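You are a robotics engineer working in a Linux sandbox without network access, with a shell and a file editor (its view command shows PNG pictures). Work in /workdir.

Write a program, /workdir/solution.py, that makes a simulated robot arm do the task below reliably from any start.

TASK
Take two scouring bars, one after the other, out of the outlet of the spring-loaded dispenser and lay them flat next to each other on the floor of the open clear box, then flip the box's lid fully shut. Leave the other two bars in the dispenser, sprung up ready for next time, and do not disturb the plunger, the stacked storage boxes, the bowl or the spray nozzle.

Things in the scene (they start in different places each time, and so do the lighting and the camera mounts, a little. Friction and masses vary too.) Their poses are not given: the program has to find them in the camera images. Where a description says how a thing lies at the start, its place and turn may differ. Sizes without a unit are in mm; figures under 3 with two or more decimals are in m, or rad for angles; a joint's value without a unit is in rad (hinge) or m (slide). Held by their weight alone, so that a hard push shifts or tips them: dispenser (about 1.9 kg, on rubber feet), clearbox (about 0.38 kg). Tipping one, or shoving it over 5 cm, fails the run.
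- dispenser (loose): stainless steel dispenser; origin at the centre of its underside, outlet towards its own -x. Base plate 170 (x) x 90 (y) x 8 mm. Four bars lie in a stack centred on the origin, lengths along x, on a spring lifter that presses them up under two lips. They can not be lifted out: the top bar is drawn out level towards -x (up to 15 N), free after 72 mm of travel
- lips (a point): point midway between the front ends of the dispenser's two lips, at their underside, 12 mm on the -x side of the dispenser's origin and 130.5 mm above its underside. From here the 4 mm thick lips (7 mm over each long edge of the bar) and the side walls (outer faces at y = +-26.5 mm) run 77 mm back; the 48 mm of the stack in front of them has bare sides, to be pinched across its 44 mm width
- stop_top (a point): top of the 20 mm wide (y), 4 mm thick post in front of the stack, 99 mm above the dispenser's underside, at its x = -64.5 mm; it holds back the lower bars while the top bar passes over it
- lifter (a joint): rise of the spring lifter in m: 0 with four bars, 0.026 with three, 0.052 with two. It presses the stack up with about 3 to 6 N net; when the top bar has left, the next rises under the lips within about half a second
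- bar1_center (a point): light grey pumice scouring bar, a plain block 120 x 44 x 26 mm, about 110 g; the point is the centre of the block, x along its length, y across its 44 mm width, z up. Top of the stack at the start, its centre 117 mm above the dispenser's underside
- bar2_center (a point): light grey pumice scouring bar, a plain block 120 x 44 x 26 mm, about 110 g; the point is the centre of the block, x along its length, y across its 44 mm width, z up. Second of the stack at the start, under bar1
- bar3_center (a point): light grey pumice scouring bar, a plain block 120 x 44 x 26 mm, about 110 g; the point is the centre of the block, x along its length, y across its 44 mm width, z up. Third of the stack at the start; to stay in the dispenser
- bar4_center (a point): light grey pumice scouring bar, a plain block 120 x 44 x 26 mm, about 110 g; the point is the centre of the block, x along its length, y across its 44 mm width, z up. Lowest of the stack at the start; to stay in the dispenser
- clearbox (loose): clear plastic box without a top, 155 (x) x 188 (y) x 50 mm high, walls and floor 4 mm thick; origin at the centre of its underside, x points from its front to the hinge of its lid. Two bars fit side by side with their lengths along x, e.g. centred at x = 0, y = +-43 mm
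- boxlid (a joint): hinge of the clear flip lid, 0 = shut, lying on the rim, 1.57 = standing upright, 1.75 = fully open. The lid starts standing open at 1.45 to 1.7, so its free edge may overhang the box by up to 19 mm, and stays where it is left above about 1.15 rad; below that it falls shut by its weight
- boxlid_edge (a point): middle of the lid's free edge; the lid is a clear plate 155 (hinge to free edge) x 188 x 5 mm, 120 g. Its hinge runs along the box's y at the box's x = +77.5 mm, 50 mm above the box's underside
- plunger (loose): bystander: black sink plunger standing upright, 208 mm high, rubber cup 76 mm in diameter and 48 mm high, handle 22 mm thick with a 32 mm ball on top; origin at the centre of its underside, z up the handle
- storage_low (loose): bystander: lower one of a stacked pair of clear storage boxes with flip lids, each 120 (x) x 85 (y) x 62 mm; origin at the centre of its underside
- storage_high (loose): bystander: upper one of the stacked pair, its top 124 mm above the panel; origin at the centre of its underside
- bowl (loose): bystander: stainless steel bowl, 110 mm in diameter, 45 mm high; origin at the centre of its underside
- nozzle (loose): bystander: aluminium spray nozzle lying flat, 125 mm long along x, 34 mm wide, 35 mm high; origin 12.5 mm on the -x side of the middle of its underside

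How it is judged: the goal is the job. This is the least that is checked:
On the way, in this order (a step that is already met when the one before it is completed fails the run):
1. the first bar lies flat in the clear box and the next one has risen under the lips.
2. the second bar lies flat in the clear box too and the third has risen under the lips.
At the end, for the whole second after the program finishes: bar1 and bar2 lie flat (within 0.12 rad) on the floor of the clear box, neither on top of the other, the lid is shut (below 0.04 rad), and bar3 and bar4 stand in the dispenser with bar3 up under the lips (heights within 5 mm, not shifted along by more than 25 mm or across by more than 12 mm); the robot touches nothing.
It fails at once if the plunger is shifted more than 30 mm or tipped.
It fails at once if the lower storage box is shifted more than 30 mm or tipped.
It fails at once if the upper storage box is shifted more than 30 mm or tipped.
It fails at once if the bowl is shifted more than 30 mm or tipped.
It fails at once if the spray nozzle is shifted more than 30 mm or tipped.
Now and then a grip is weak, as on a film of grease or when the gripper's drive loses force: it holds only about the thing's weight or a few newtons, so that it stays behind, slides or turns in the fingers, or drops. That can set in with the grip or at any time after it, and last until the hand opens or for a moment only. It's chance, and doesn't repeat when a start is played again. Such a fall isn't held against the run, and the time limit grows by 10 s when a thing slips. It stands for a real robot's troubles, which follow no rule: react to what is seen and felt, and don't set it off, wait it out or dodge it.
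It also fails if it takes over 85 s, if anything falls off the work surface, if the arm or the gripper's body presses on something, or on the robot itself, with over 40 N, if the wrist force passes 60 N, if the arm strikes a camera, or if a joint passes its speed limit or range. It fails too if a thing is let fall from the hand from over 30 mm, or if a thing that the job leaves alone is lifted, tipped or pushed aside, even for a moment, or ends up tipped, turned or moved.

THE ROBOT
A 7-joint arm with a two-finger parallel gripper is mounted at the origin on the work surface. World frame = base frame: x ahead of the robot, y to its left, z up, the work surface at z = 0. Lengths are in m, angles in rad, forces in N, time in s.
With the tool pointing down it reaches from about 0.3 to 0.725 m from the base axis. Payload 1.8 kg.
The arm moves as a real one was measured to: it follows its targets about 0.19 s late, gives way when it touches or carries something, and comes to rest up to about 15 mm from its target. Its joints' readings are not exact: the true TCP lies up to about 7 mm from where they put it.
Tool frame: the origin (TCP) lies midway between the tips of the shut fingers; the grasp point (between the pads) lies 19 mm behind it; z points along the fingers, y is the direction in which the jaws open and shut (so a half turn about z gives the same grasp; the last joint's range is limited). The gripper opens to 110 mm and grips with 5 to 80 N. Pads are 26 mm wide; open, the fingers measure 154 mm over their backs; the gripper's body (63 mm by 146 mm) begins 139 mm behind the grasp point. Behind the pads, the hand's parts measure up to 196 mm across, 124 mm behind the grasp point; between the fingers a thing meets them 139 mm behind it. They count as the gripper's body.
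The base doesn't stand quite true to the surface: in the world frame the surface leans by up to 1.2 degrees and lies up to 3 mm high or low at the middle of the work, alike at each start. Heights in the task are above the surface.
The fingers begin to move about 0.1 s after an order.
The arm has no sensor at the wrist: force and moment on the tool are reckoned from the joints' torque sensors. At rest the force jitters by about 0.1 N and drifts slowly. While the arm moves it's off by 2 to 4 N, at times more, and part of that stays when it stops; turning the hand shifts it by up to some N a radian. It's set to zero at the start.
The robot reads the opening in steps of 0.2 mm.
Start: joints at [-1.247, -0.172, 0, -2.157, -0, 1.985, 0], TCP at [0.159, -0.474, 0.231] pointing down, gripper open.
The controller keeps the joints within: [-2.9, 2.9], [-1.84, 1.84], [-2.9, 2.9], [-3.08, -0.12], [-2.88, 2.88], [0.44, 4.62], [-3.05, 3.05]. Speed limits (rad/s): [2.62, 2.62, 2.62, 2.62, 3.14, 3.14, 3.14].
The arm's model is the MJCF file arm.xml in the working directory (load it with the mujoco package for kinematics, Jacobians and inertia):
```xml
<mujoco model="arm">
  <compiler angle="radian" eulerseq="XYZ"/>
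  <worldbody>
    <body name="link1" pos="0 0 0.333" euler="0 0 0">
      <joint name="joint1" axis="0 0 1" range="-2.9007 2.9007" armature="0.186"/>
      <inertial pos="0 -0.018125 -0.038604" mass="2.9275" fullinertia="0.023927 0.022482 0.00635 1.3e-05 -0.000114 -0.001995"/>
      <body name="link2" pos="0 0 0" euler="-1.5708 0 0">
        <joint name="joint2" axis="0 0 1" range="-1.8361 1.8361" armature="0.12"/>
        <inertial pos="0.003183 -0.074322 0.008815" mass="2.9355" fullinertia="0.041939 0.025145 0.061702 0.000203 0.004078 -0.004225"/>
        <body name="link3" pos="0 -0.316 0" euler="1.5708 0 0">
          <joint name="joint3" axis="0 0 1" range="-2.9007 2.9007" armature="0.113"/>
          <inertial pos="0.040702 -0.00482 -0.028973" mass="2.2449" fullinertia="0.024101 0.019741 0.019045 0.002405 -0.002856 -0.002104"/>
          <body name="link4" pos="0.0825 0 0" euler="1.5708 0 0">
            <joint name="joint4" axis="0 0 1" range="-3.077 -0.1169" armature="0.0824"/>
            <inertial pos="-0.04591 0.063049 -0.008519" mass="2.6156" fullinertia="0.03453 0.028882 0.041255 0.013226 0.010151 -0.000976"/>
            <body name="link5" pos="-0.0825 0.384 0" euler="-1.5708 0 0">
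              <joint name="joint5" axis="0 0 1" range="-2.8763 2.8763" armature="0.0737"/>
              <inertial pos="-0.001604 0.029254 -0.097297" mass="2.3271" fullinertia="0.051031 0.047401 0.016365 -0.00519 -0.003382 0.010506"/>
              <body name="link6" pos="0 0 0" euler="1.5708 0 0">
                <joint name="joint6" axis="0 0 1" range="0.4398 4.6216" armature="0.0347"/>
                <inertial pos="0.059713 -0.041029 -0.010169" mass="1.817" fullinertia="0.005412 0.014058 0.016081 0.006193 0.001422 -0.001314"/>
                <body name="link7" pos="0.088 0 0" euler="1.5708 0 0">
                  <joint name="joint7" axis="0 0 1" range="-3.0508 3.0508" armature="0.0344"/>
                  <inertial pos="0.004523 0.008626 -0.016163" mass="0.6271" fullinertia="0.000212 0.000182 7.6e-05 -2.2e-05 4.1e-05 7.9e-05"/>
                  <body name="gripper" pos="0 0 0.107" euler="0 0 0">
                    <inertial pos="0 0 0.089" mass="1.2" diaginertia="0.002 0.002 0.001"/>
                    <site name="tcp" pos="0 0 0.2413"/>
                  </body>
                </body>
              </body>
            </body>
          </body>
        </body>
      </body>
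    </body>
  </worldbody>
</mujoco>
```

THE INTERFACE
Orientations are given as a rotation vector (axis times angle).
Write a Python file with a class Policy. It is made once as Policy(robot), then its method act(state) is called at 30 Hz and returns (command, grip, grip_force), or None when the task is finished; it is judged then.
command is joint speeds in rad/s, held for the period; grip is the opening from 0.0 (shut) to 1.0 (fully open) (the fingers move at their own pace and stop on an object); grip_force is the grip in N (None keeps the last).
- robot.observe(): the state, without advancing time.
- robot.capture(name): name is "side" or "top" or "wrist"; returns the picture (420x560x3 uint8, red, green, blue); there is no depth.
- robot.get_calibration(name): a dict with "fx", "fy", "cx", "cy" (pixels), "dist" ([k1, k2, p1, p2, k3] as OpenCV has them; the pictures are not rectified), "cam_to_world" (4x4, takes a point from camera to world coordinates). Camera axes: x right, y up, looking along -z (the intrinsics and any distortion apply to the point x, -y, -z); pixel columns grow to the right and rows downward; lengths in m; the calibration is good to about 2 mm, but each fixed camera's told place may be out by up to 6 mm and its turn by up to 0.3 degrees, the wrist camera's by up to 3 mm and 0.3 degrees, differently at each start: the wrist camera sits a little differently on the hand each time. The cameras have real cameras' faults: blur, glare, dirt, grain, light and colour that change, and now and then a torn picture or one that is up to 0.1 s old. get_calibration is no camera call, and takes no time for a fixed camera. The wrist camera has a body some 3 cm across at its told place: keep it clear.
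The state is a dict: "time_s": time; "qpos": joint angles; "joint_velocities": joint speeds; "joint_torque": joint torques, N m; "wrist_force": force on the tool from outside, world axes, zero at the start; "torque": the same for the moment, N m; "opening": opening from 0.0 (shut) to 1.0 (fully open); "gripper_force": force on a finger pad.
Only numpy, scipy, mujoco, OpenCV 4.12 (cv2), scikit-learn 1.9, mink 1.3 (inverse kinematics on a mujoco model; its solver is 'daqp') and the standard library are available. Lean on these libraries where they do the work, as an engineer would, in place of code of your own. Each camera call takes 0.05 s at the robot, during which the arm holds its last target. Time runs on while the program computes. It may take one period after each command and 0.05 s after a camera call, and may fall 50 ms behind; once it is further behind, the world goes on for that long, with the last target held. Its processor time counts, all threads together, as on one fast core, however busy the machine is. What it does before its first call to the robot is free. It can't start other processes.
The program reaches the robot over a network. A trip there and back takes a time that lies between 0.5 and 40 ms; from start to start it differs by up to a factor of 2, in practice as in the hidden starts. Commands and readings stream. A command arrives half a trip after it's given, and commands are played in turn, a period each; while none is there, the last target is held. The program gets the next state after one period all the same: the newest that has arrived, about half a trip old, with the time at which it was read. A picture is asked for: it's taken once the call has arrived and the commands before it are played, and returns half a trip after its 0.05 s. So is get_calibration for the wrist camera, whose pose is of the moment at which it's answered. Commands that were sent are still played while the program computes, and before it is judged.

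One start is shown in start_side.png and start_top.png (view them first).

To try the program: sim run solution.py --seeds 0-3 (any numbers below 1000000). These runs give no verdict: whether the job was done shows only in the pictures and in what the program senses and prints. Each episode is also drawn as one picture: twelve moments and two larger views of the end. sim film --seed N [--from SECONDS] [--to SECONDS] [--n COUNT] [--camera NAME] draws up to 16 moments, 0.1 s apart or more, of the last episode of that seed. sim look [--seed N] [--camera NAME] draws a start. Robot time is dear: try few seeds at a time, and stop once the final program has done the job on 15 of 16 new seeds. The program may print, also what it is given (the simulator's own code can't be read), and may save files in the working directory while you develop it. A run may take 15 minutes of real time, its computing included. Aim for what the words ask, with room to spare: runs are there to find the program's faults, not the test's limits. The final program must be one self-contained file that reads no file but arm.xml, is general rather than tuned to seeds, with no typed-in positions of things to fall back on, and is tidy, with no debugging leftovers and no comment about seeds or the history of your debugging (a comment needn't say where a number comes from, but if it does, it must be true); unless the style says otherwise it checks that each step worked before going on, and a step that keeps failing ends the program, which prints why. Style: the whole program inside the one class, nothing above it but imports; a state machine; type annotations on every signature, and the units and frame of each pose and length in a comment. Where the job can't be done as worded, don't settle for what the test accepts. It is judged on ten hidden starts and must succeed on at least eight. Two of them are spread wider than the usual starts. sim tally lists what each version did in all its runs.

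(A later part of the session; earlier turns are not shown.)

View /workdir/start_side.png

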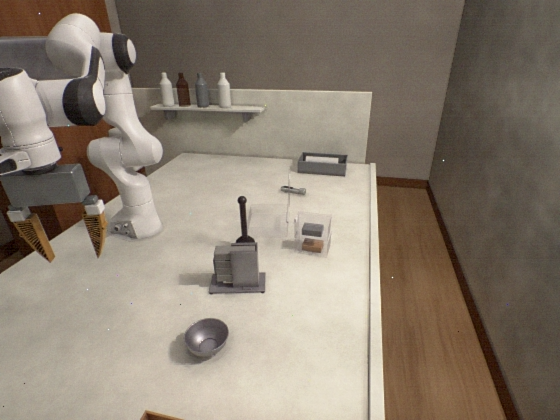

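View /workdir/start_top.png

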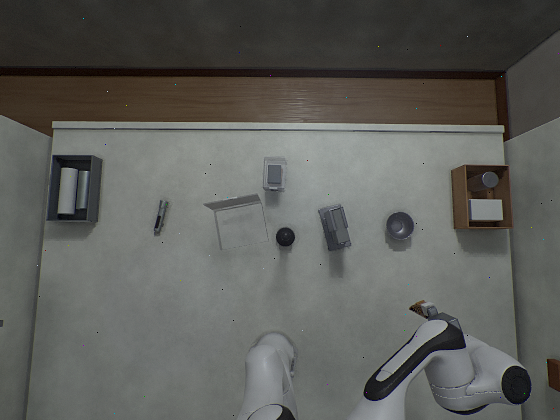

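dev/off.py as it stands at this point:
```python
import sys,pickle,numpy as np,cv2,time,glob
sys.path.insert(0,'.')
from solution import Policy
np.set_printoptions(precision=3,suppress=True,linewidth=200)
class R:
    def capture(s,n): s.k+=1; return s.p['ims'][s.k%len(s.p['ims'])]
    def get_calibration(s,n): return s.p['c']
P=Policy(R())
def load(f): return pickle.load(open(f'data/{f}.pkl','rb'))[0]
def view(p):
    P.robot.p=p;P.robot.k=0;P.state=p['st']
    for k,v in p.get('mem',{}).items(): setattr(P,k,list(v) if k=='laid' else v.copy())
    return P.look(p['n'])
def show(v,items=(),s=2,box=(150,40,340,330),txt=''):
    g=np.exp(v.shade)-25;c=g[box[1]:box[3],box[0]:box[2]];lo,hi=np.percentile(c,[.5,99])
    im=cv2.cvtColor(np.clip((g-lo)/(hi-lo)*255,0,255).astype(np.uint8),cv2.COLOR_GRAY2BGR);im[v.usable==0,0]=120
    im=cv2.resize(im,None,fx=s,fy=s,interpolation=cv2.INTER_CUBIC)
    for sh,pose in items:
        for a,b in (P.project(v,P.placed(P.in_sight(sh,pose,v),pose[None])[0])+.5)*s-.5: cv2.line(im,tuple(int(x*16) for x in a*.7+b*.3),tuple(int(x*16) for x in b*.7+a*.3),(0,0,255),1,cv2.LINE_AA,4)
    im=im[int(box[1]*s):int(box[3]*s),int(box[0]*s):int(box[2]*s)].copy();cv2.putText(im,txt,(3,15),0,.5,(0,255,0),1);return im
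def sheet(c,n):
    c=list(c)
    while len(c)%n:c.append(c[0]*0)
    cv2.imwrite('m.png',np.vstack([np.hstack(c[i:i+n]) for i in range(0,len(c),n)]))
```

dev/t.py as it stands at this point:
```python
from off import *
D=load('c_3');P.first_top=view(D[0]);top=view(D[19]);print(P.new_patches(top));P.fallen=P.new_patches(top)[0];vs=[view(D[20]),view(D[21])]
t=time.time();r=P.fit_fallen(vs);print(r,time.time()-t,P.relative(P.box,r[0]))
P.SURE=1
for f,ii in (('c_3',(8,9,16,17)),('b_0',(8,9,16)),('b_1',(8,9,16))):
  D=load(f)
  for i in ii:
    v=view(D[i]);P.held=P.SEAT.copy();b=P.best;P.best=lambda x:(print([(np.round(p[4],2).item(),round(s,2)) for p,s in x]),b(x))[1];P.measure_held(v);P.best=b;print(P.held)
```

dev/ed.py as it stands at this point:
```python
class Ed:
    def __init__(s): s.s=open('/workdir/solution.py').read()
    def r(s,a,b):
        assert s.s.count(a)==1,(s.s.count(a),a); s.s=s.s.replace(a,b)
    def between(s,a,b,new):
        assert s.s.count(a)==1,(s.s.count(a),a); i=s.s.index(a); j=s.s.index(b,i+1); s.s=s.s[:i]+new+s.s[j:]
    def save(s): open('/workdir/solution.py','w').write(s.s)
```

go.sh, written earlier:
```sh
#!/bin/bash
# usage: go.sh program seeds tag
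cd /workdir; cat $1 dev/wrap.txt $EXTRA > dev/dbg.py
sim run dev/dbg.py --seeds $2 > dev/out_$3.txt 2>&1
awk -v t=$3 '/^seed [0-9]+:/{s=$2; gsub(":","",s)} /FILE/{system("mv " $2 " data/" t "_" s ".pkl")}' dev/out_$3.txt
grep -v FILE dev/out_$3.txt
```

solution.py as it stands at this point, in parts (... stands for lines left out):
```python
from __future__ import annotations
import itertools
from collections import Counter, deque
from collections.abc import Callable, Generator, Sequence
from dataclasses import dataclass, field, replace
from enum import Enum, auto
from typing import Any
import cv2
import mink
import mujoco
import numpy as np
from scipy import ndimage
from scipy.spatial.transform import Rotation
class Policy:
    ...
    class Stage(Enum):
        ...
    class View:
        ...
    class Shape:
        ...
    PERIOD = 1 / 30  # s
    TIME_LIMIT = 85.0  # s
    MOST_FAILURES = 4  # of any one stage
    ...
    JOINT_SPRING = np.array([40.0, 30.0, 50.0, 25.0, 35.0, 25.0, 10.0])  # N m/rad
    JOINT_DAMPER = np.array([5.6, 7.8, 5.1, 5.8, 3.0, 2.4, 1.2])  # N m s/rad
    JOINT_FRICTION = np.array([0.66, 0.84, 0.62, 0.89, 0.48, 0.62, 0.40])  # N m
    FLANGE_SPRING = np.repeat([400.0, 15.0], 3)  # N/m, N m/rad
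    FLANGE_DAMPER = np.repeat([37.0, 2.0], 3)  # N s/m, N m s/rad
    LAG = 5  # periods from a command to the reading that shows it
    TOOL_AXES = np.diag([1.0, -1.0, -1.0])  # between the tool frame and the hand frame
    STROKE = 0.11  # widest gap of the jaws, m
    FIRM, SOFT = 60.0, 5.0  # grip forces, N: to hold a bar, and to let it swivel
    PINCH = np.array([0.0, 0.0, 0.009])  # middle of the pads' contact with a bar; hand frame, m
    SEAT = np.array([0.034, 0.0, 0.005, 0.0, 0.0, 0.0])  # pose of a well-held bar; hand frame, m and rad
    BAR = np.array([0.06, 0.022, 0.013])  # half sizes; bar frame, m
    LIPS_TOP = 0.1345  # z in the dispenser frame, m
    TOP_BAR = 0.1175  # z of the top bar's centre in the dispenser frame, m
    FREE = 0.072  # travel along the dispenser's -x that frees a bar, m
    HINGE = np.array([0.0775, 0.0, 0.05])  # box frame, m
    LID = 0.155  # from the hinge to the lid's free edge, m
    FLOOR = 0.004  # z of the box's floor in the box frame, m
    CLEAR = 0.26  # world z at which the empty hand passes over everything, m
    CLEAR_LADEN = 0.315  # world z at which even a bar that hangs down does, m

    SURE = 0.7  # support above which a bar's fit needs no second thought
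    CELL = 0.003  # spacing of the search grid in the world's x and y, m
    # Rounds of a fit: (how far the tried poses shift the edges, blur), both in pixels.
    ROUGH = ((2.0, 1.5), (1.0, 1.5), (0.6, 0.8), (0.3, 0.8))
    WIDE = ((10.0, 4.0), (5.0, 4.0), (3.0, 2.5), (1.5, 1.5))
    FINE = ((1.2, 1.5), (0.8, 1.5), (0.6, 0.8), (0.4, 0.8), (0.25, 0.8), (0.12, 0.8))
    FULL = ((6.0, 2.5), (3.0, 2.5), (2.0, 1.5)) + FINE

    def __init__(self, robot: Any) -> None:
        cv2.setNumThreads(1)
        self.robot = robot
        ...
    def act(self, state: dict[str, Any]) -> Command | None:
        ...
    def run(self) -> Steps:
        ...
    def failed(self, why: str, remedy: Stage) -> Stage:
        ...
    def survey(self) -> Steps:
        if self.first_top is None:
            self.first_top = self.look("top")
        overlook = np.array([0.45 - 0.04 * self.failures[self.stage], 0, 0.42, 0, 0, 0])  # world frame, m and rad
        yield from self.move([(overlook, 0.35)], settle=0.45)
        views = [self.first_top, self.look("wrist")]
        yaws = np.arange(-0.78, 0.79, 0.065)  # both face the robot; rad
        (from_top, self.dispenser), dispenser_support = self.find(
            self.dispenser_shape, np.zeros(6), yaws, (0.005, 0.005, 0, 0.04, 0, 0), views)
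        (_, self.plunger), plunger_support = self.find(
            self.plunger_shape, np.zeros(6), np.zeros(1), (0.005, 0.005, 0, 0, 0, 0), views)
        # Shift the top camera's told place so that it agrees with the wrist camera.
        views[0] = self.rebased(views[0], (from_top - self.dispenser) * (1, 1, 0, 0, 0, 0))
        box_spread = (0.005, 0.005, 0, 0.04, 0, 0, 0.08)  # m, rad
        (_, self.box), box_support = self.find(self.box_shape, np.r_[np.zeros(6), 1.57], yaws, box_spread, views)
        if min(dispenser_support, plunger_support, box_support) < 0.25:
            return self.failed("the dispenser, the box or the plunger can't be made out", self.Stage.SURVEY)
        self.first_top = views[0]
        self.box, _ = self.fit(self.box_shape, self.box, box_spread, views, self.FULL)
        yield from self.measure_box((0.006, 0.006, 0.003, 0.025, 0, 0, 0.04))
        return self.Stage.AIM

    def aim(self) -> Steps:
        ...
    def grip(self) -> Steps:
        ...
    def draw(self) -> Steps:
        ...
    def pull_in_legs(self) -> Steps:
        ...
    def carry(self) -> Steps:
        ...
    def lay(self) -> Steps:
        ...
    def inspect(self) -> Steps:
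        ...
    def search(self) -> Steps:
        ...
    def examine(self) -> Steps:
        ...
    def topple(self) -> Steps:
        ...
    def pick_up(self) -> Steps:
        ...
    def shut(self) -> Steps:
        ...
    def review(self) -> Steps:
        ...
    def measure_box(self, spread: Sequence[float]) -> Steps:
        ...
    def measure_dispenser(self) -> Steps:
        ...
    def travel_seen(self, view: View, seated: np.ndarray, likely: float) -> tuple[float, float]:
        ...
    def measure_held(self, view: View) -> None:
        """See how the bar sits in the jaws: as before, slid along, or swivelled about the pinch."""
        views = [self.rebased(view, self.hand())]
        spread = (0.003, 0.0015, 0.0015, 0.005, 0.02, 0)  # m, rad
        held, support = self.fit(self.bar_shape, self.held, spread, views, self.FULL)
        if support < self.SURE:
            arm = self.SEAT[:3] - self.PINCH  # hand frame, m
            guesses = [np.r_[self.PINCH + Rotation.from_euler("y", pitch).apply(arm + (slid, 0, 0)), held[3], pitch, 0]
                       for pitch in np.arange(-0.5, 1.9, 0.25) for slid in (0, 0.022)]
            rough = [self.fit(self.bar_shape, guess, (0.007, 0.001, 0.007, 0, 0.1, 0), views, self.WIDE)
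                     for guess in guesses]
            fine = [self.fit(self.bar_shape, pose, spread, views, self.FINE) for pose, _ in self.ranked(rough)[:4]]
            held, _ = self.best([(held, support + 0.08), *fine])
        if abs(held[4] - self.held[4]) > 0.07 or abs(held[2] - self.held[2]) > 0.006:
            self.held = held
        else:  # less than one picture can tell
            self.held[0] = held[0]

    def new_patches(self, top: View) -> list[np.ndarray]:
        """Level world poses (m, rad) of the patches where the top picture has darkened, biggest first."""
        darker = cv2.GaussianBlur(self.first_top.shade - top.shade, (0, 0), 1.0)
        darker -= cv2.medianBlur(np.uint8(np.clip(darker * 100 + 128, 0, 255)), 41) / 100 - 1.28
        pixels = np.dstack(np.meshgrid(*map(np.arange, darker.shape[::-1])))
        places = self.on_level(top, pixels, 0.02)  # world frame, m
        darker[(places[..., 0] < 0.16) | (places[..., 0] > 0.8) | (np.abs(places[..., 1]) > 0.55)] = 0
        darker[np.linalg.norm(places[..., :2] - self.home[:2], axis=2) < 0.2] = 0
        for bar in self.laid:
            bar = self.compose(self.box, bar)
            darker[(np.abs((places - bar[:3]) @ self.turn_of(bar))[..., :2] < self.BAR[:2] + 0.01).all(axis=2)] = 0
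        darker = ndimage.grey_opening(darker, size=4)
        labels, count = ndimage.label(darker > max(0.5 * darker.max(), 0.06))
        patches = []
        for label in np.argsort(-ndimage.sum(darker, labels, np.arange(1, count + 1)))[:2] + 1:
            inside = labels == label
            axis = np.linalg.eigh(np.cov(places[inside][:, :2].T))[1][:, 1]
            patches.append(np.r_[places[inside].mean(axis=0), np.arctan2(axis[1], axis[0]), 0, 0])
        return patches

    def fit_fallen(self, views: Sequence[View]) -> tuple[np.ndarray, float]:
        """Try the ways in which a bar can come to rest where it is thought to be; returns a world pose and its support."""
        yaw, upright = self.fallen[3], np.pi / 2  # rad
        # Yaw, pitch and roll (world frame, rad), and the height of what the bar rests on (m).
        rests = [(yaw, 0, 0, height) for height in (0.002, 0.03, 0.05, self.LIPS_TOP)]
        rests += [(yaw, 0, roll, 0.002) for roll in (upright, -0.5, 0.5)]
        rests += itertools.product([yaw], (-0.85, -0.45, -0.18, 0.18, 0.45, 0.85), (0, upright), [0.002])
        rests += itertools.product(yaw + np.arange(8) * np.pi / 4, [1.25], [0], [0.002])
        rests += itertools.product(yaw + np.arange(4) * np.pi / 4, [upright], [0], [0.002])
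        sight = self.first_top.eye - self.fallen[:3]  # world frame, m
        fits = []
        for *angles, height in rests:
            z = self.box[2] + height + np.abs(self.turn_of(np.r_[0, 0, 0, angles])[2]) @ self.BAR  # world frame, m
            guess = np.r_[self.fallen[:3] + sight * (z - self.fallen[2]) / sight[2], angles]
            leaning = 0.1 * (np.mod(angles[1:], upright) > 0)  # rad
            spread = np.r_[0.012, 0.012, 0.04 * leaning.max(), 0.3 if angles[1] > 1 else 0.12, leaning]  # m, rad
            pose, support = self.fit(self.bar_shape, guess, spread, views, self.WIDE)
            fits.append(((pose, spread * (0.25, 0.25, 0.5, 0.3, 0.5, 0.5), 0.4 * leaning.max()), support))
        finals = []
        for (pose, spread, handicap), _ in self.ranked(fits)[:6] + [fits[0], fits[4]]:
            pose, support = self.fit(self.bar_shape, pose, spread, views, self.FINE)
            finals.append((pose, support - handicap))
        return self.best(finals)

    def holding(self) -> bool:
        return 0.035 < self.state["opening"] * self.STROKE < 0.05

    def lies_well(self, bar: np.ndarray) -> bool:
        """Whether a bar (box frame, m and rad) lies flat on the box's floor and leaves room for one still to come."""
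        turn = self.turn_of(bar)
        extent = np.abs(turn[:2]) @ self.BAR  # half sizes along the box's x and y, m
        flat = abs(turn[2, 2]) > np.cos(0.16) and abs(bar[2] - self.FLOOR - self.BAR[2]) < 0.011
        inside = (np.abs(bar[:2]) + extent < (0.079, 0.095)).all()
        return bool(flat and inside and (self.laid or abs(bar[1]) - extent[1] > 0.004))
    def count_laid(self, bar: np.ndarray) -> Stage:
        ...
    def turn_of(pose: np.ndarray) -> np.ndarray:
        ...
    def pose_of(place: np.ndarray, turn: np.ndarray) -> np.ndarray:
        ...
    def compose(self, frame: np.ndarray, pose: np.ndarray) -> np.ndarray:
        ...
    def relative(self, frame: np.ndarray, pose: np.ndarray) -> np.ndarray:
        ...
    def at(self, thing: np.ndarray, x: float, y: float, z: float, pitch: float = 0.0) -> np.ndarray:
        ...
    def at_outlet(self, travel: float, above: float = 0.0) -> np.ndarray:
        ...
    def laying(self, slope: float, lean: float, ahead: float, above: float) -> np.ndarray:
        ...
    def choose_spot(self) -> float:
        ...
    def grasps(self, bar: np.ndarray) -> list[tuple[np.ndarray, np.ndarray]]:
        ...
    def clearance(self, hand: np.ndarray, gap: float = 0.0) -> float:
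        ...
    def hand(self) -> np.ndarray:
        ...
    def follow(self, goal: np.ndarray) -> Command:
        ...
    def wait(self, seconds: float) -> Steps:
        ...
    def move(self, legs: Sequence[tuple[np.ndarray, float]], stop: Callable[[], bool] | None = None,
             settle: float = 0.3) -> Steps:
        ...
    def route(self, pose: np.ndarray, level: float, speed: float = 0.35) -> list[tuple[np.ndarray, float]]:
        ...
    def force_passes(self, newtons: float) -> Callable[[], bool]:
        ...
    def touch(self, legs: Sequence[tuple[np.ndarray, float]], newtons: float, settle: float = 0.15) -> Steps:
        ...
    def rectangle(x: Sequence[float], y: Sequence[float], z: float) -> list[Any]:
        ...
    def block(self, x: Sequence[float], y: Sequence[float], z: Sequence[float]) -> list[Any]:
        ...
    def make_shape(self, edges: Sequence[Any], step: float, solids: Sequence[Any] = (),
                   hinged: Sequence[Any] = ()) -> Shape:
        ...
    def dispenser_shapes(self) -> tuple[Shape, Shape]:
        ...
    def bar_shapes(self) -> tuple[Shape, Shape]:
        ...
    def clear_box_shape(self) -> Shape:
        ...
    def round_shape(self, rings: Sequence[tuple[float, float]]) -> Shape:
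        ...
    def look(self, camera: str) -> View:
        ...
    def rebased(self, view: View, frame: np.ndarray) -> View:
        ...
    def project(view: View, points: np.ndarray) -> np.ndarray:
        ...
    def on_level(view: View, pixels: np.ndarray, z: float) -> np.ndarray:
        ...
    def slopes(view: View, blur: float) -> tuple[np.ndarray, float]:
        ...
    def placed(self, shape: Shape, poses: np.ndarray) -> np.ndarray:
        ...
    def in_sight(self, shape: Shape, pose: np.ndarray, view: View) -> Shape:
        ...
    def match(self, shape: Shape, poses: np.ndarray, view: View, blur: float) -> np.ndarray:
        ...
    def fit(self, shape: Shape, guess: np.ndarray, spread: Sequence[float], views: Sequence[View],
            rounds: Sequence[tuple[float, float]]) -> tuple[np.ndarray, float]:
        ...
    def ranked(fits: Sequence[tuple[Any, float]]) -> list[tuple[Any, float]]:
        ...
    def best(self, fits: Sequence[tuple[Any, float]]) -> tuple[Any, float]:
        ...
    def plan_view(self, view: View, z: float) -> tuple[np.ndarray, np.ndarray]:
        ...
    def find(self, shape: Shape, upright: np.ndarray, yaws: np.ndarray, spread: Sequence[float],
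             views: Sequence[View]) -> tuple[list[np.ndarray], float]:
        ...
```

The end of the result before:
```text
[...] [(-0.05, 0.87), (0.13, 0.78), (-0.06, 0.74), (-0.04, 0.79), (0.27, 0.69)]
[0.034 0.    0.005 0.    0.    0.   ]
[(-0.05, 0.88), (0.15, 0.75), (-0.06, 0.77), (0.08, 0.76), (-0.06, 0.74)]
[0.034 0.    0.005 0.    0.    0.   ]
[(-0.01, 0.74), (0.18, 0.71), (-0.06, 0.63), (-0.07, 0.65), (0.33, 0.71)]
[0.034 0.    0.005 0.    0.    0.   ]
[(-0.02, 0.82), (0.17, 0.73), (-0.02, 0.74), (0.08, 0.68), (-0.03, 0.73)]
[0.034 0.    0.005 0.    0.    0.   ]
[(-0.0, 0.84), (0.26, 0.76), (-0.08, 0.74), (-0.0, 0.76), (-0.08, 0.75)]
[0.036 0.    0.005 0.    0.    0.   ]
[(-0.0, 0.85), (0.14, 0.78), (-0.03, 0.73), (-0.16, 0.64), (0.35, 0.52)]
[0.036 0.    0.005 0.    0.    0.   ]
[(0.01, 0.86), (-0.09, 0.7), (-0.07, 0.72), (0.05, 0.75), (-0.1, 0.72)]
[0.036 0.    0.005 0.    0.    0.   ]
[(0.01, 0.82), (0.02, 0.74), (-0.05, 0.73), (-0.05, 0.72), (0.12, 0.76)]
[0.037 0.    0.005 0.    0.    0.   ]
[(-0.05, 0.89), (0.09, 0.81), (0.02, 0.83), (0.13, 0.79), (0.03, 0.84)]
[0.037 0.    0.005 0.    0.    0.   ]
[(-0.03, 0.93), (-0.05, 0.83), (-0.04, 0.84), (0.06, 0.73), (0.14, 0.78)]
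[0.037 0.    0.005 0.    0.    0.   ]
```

```bash
cd /workdir; cat > dev/t.py <<'E'
from off import *
D=load('c_3');P.first_top=a=view(D[0]);top=view(D[19]);print(P.box,P.laid,a.eye,top.eye)
d=a.shade-top.shade
c=[np.exp(a.shade)-25,np.exp(top.shade)-25,128+d*200]
v=view(D[20]);b,s=P.fit(P.box_shape,P.box,(.005,.005,0,.04,0,0,.05),[v],P.FULL);print(b,s)
cv2.imwrite('m.png',np.hstack([cv2.resize(np.clip(x,0,255).astype(np.uint8)[150:300,130:330],None,fx=3,fy=3) for x in c]))
E
OMP_NUM_THREADS=1 python dev/t.py
```

View /workdir/m.png

```text
[ 0.533  0.261  0.001 -0.263  0.     0.     1.513] [array([ 0.005,  0.046,  0.007, -0.002, -0.081,  0.105])] [ 0.4   -0.008  1.296] [ 0.4   -0.008  1.296]
[ 0.528  0.26   0.001 -0.258  0.     0.     1.569] 0.4754600524902344
```

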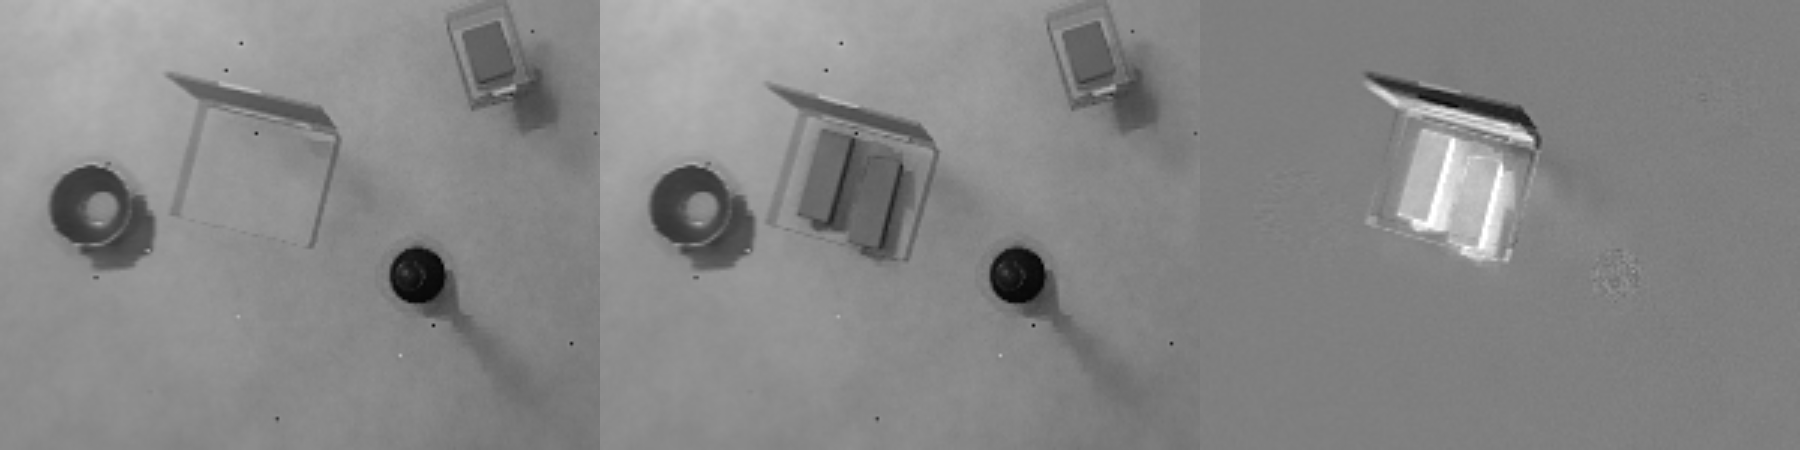

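```bash
cd /workdir; cat > dev/e3.py <<'E'
from ed import Ed
e=Ed()
e.r("(from_top, self.dispenser), dispenser","(_, self.dispenser), dispenser")
e.r("(_, self.plunger), plunger","(from_top, self.plunger), plunger")
e.r("(from_top - self.dispenser) * (1, 1, 0, 0, 0, 0)","from_top - self.plunger")
e.r("(0.007, 0.001, 0.007, 0, 0.1, 0)","(0.006, 0.001, 0.005, 0, 0.1, 0)")
e.r("255)), 41)","255)), 71)")
e.between("    def fit_fallen","    def holding",'''    def fit_fallen(self, views: Sequence[View]) -> tuple[np.ndarray, float]:
        """Try the ways in which a bar can come to rest where it is thought to be; returns a world pose and its support."""
        yaw, square = self.fallen[3], np.pi / 2  # rad
        level = [(yaw, 0, roll, 0.002) for roll in (0, square)] * 5
        found = self.fit_rests(level, views)
        if found[1] > self.SURE + 0.05:
            return found
        others = [(yaw, 0, 0, height) for height in (0.03, 0.05, self.LIPS_TOP)]
        others += itertools.product([yaw], [0], (-0.5, 0.5), [0.002])
        others += itertools.product([yaw], (-0.85, -0.45, -0.18, 0.18, 0.45, 0.85), (0, square), [0.002])
        others += itertools.product(yaw + np.arange(8) * np.pi / 4, [1.25], [0], [0.002])
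        others += itertools.product(yaw + np.arange(4) * np.pi / 4, [square], [0], [0.002])
        return self.best([(found[0], found[1] + 0.04), self.fit_rests(others, views)])

    def fit_rests(self, rests: Sequence[Sequence[float]], views: Sequence[View]) -> tuple[np.ndarray, float]:
        """The best fit among rests: world yaw, pitch and roll (rad), and the height (m) of what the bar lies on."""
        sight = self.first_top.eye - self.fallen[:3]  # world frame, m
        rough = []
        for *angles, height in rests:
            z = self.box[2] + height + np.abs(self.turn_of(np.r_[0, 0, 0, angles])[2]) @ self.BAR  # world frame, m
            guess = np.r_[self.fallen[:3] + sight * (z - self.fallen[2]) / sight[2], angles]
            leaning = 0.1 * (np.mod(angles[1:], np.pi / 2) > 0)  # rad
            spread = np.r_[0.02, 0.02, 0.04 * leaning.max(), 0.3 if angles[1] > 1 else 0.2, leaning]  # m, rad
            pose, support = self.fit(self.bar_shape, guess, spread, views, self.WIDE)
            rough.append(((pose, np.minimum(spread, (0.003, 0.003, 0.002, 0.05, 0.05, 0.05))), support))
        return self.best([self.fit(self.bar_shape, pose, spread, views, self.FINE)
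                          for (pose, spread), _ in self.ranked(rough)[:4]])

''')
e.r("WIDE = ((10.0, 4.0), (5.0, 4.0), (3.0, 2.5), (1.5, 1.5))","WIDE = ((15.0, 4.0), (7.0, 4.0), (3.0, 2.5), (1.5, 1.5))")
e.save()
E
python dev/e3.py; cat > dev/t.py <<'E'
from off import *
D=load('c_3');P.first_top=view(D[0]);top=view(D[19]);print(P.new_patches(top));P.fallen=P.new_patches(top)[0];vs=[view(D[20]),view(D[21])]
for k in range(4): t=time.time();r=P.fit_fallen(vs);print(r,time.time()-t,P.relative(P.box,r[0]))
E
OMP_NUM_THREADS=1 python dev/t.py; dev/go.sh solution.py 2-5 d; grep -v FILE dev/out_d.txt | head -55
```

```text
[array([ 0.499,  0.237,  0.02 , -3.101,  0.   ,  0.   ]), array([0.468, 0.306, 0.02 , 1.573, 0.   , 0.   ])]
(array([ 0.505,  0.234,  0.016, -3.376,  0.   ,  0.   ]), 0.7653531217575074) 3.352708101272583 [-0.02  -0.034  0.015 -3.112  0.     0.   ]
(array([ 0.505,  0.234,  0.016, -3.376,  0.   ,  0.   ]), 0.7661702418327332) 3.3330202102661133 [-0.02  -0.034  0.015 -3.113  0.     0.   ]
(array([ 0.505,  0.234,  0.016, -3.375,  0.   ,  0.   ]), 0.7657814407348633) 3.2992300987243652 [-0.02  -0.034  0.015 -3.112  0.     0.   ]
(array([ 0.505,  0.234,  0.016, -3.376,  0.   ,  0.   ]), 0.76630113363266) 3.2907001972198486 [-0.02  -0.034  0.015 -3.113  0.     0.   ]
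seed 2: ran (67.8 s, 2.42 s of it while the program computed)
  peaks (forces smoothed over 0.04 s; joint_speed as a share of its limit): {'wrist_N': 7.64, 'joint_speed': 0.32}
  printed:
    15.4 s, DRAW: the grip has gone weak; on to AIM.
    Done: two bars lie in the box and its lid is shut.
seed 3: ran (63.48 s, 1.9 s of it while the program computed)
  peaks (forces smoothed over 0.04 s; joint_speed as a share of its limit): {'wrist_N': 6.92, 'joint_speed': 0.32}
  printed:
    Done: two bars lie in the box and its lid is shut.
seed 4: ran (58.82 s, 1.97 s of it while the program computed)
  peaks (forces smoothed over 0.04 s; joint_speed as a share of its limit): {'wrist_N': 7.96, 'joint_speed': 0.39}
  printed:
    Done: two bars lie in the box and its lid is shut.
seed 5: ran (58.94 s, 1.82 s of it while the program computed)
  peaks (forces smoothed over 0.04 s; joint_speed as a share of its limit): {'wrist_N': 6.33, 'joint_speed': 0.33}
  printed:
    Done: two bars lie in the box and its lid is shut.
seed 2 drawn, picture: /workdir/pics/film_26_2.png
seed 3 drawn, picture: /workdir/pics/film_26_3.png
seed 4 drawn, picture: /workdir/pics/film_26_4.png
seed 5 drawn, picture: /workdir/pics/film_26_5.png
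4 run
seed 2: ran (67.8 s, 2.42 s of it while the program computed)
  peaks (forces smoothed over 0.04 s; joint_speed as a share of its limit): {'wrist_N': 7.64, 'joint_speed': 0.32}
  printed:
    ~ 0.0 SURVEY held [0.034 0.005 0.   ] out 0.0000 spot 0.000 None
    ~ find [ 0.605  0.232  0.    -0.239] [ 0.604  0.215  0.    -0.257] 0.58
    ~ find [0.377 0.018 0.    0.   ] [0.376 0.007 0.    0.   ] 0.78
    ~ find [ 0.482 -0.29   0.    -0.259] [ 0.472 -0.292  0.    -0.288] 0.63
    ~ 1 survey [ 0.475 -0.288  0.    -0.281  0.     0.     1.667] 0.5
    ~ 2 measure_box [ 0.475 -0.29   0.001 -0.285  0.     0.     1.653] 0.68
    ~ 2 measure_box [ 0.475 -0.29   0.001 -0.285  0.     0.     1.659] 0.67
    ~ 5.7 AIM held [0.034 0.005 0.   ] out 0.0000 spot 0.000 None
    ~ 3 measure_dispenser [ 0.599  0.225  0.003 -0.265  0.     0.   ] 0.82
    ~ 3 measure_dispenser [ 0.599  0.225  0.003 -0.265  0.     0.   ] 0.82
    ~ 3 measure_dispenser [ 0.599  0.225  0.003 -0.265  0.     0.   ] 0.82
    ~ 3 measure_dispenser [ 0.599  0.225  0.004 -0.264  0.     0.   ] 0.91
    ~ 3 measure_dispenser [ 0.599  0.225  0.004 -0.266  0.     0.   ] 0.92
    ~ 3 measure_dispenser [ 0.599  0.225  0.004 -0.268  0.     0.   ] 0.9
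    ~ 12.4 GRIP held [0.034 0.005 0.   ] out 0.0005 spot 0.000 0.1368215501420823
    ~ 14.5 DRAW held [0.034 0.005 0.   ] out 0.0005 spot 0.000 0.1368215501420823
    15.4 s, DRAW: the grip has gone weak; on to AIM.
    ~ 15.4 AIM held [0.034 0.005 0.   ] out 0.0005 spot 0.000 0.1368215501420823
    ~ 4 measure_dispenser [ 0.599  0.226  0.002 -0.269  0.     0.   ] 0.87
    ~ 4 measure_dispenser [ 0.599  0.226  0.003 -0.269  0.     0.   ] 0.87
    ~ 4 measure_dispenser [ 0.599  0.226  0.002 -0.269  0.     0.   ] 0.87
    ~ 4 measure_dispenser [ 0.599  0.226  0.003 -0.271  0.     0.   ] 0.96
    ~ 4 measure_dispenser [ 0.599  0.226  0.003 -0.272  0.     0.   ] 0.95
    ~ 4 measure_dispenser [ 0.599  0.226  0.002 -0.27   0.     0.   ] 0.96
    ~ 16.7 GRIP held [0.034 0.005 0.   ] out 0.0000 spot 0.000 0.1368215501420823
    ~ 19.2 DRAW held [0.034 0.005 0.   ] out 0.0000 spot 0.000 0.1368215501420823
    ~ 5 pull_in_legs [-0.002  0.001 -0.     0.002  0.     0.   ] 0.88
    ~ 6 pull_in_legs [-0.002  0.     0.001  0.008  0.     0.   ] 0.72
    ~ 7 pull_in_legs [-0.001 -0.    -0.001  0.019  0.     0.   ] 0.44
    ~ 24.8 CARRY held [0.037 0.005 0.   ] out 0.0820 spot -0.043 0.1368215501420823
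    ~ 8 measure_held [ 0.035  0.     0.004 -0.002 -0.062  0.   ] 0.66
    ~ 28.4 LAY held [0.035 0.005 0.   ] out 0.0820 spot -0.043 0.1368215501420823
    ~ 9 measure_held [ 0.035 -0.001  0.002 -0.    -0.004  0.   ] 0.63
    ~ 34.2 INSPECT held [0.042 0.015 0.064] out 0.0820 spot -0.043 0.1368215501420823
    ~ 10 measure_box [ 0.472 -0.294  0.001 -0.263  0.     0.     1.658] 0.67
    ~ 10 measure_box [ 0.472 -0.294  0.001 -0.263  0.     0.     1.658] 0.67
    ~ 10 inspect [-0.006 -0.048  0.02  -0.008  0.     0.   ] 0.94
    ~ 35.6 AIM held [0.042 0.015 0.064] out 0.0820 spot -0.043 0.1368215501420823
    ~ 11 measure_dispenser [ 0.598  0.226  0.003 -0.263  0.     0.   ] 0.89
    ~ 11 measure_dispenser [ 0.598  0.226  0.003 -0.266  0.     0.   ] 0.87
    ~ 11 measure_dispenser [ 0.598  0.226  0.004 -0.266  0.     0.   ] 0.88
    ~ 11 measure_dispenser [ 0.599  0.226  0.002 -0.268  0.     0.   ] 0.94
    ~ 11 measure_dispenser [ 0.599  0.226  0.002 -0.27   0.     0.   ] 0.94
    ~ 11 measure_dispenser [ 0.599  0.226  0.002 -0.27   0.     0.   ] 0.93
    ~ 38.7 GRIP held [0.034 0.005 0.   ] out -0.0010 spot -0.043 0.1368215501420823
    ~ 41.2 DRAW held [0.034 0.005 0.   ] out -0.0010 spot -0.043 0.1368215501420823
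    ~ 12 pull_in_legs [-0.002  0.     0.     0.003  0.     0.   ] 0.86
    ~ 13 pull_in_legs [-0.002  0.     0.     0.002  0.     0.   ] 0.72
    ~ 14 pull_in_legs [-0.002 -0.     0.001  0.014  0.     0.   ] 0.41
    ~ 47.0 CARRY held [0.037 0.005 0.   ] out 0.0835 spot 0.030 0.1368215501420823
    ~ 15 measure_held [ 0.038 -0.001  0.006  0.002 -0.004  0.   ] 0.82
    ~ 50.3 LAY held [0.038 0.005 0.   ] out 0.0835 spot 0.030 0.1368215501420823
```

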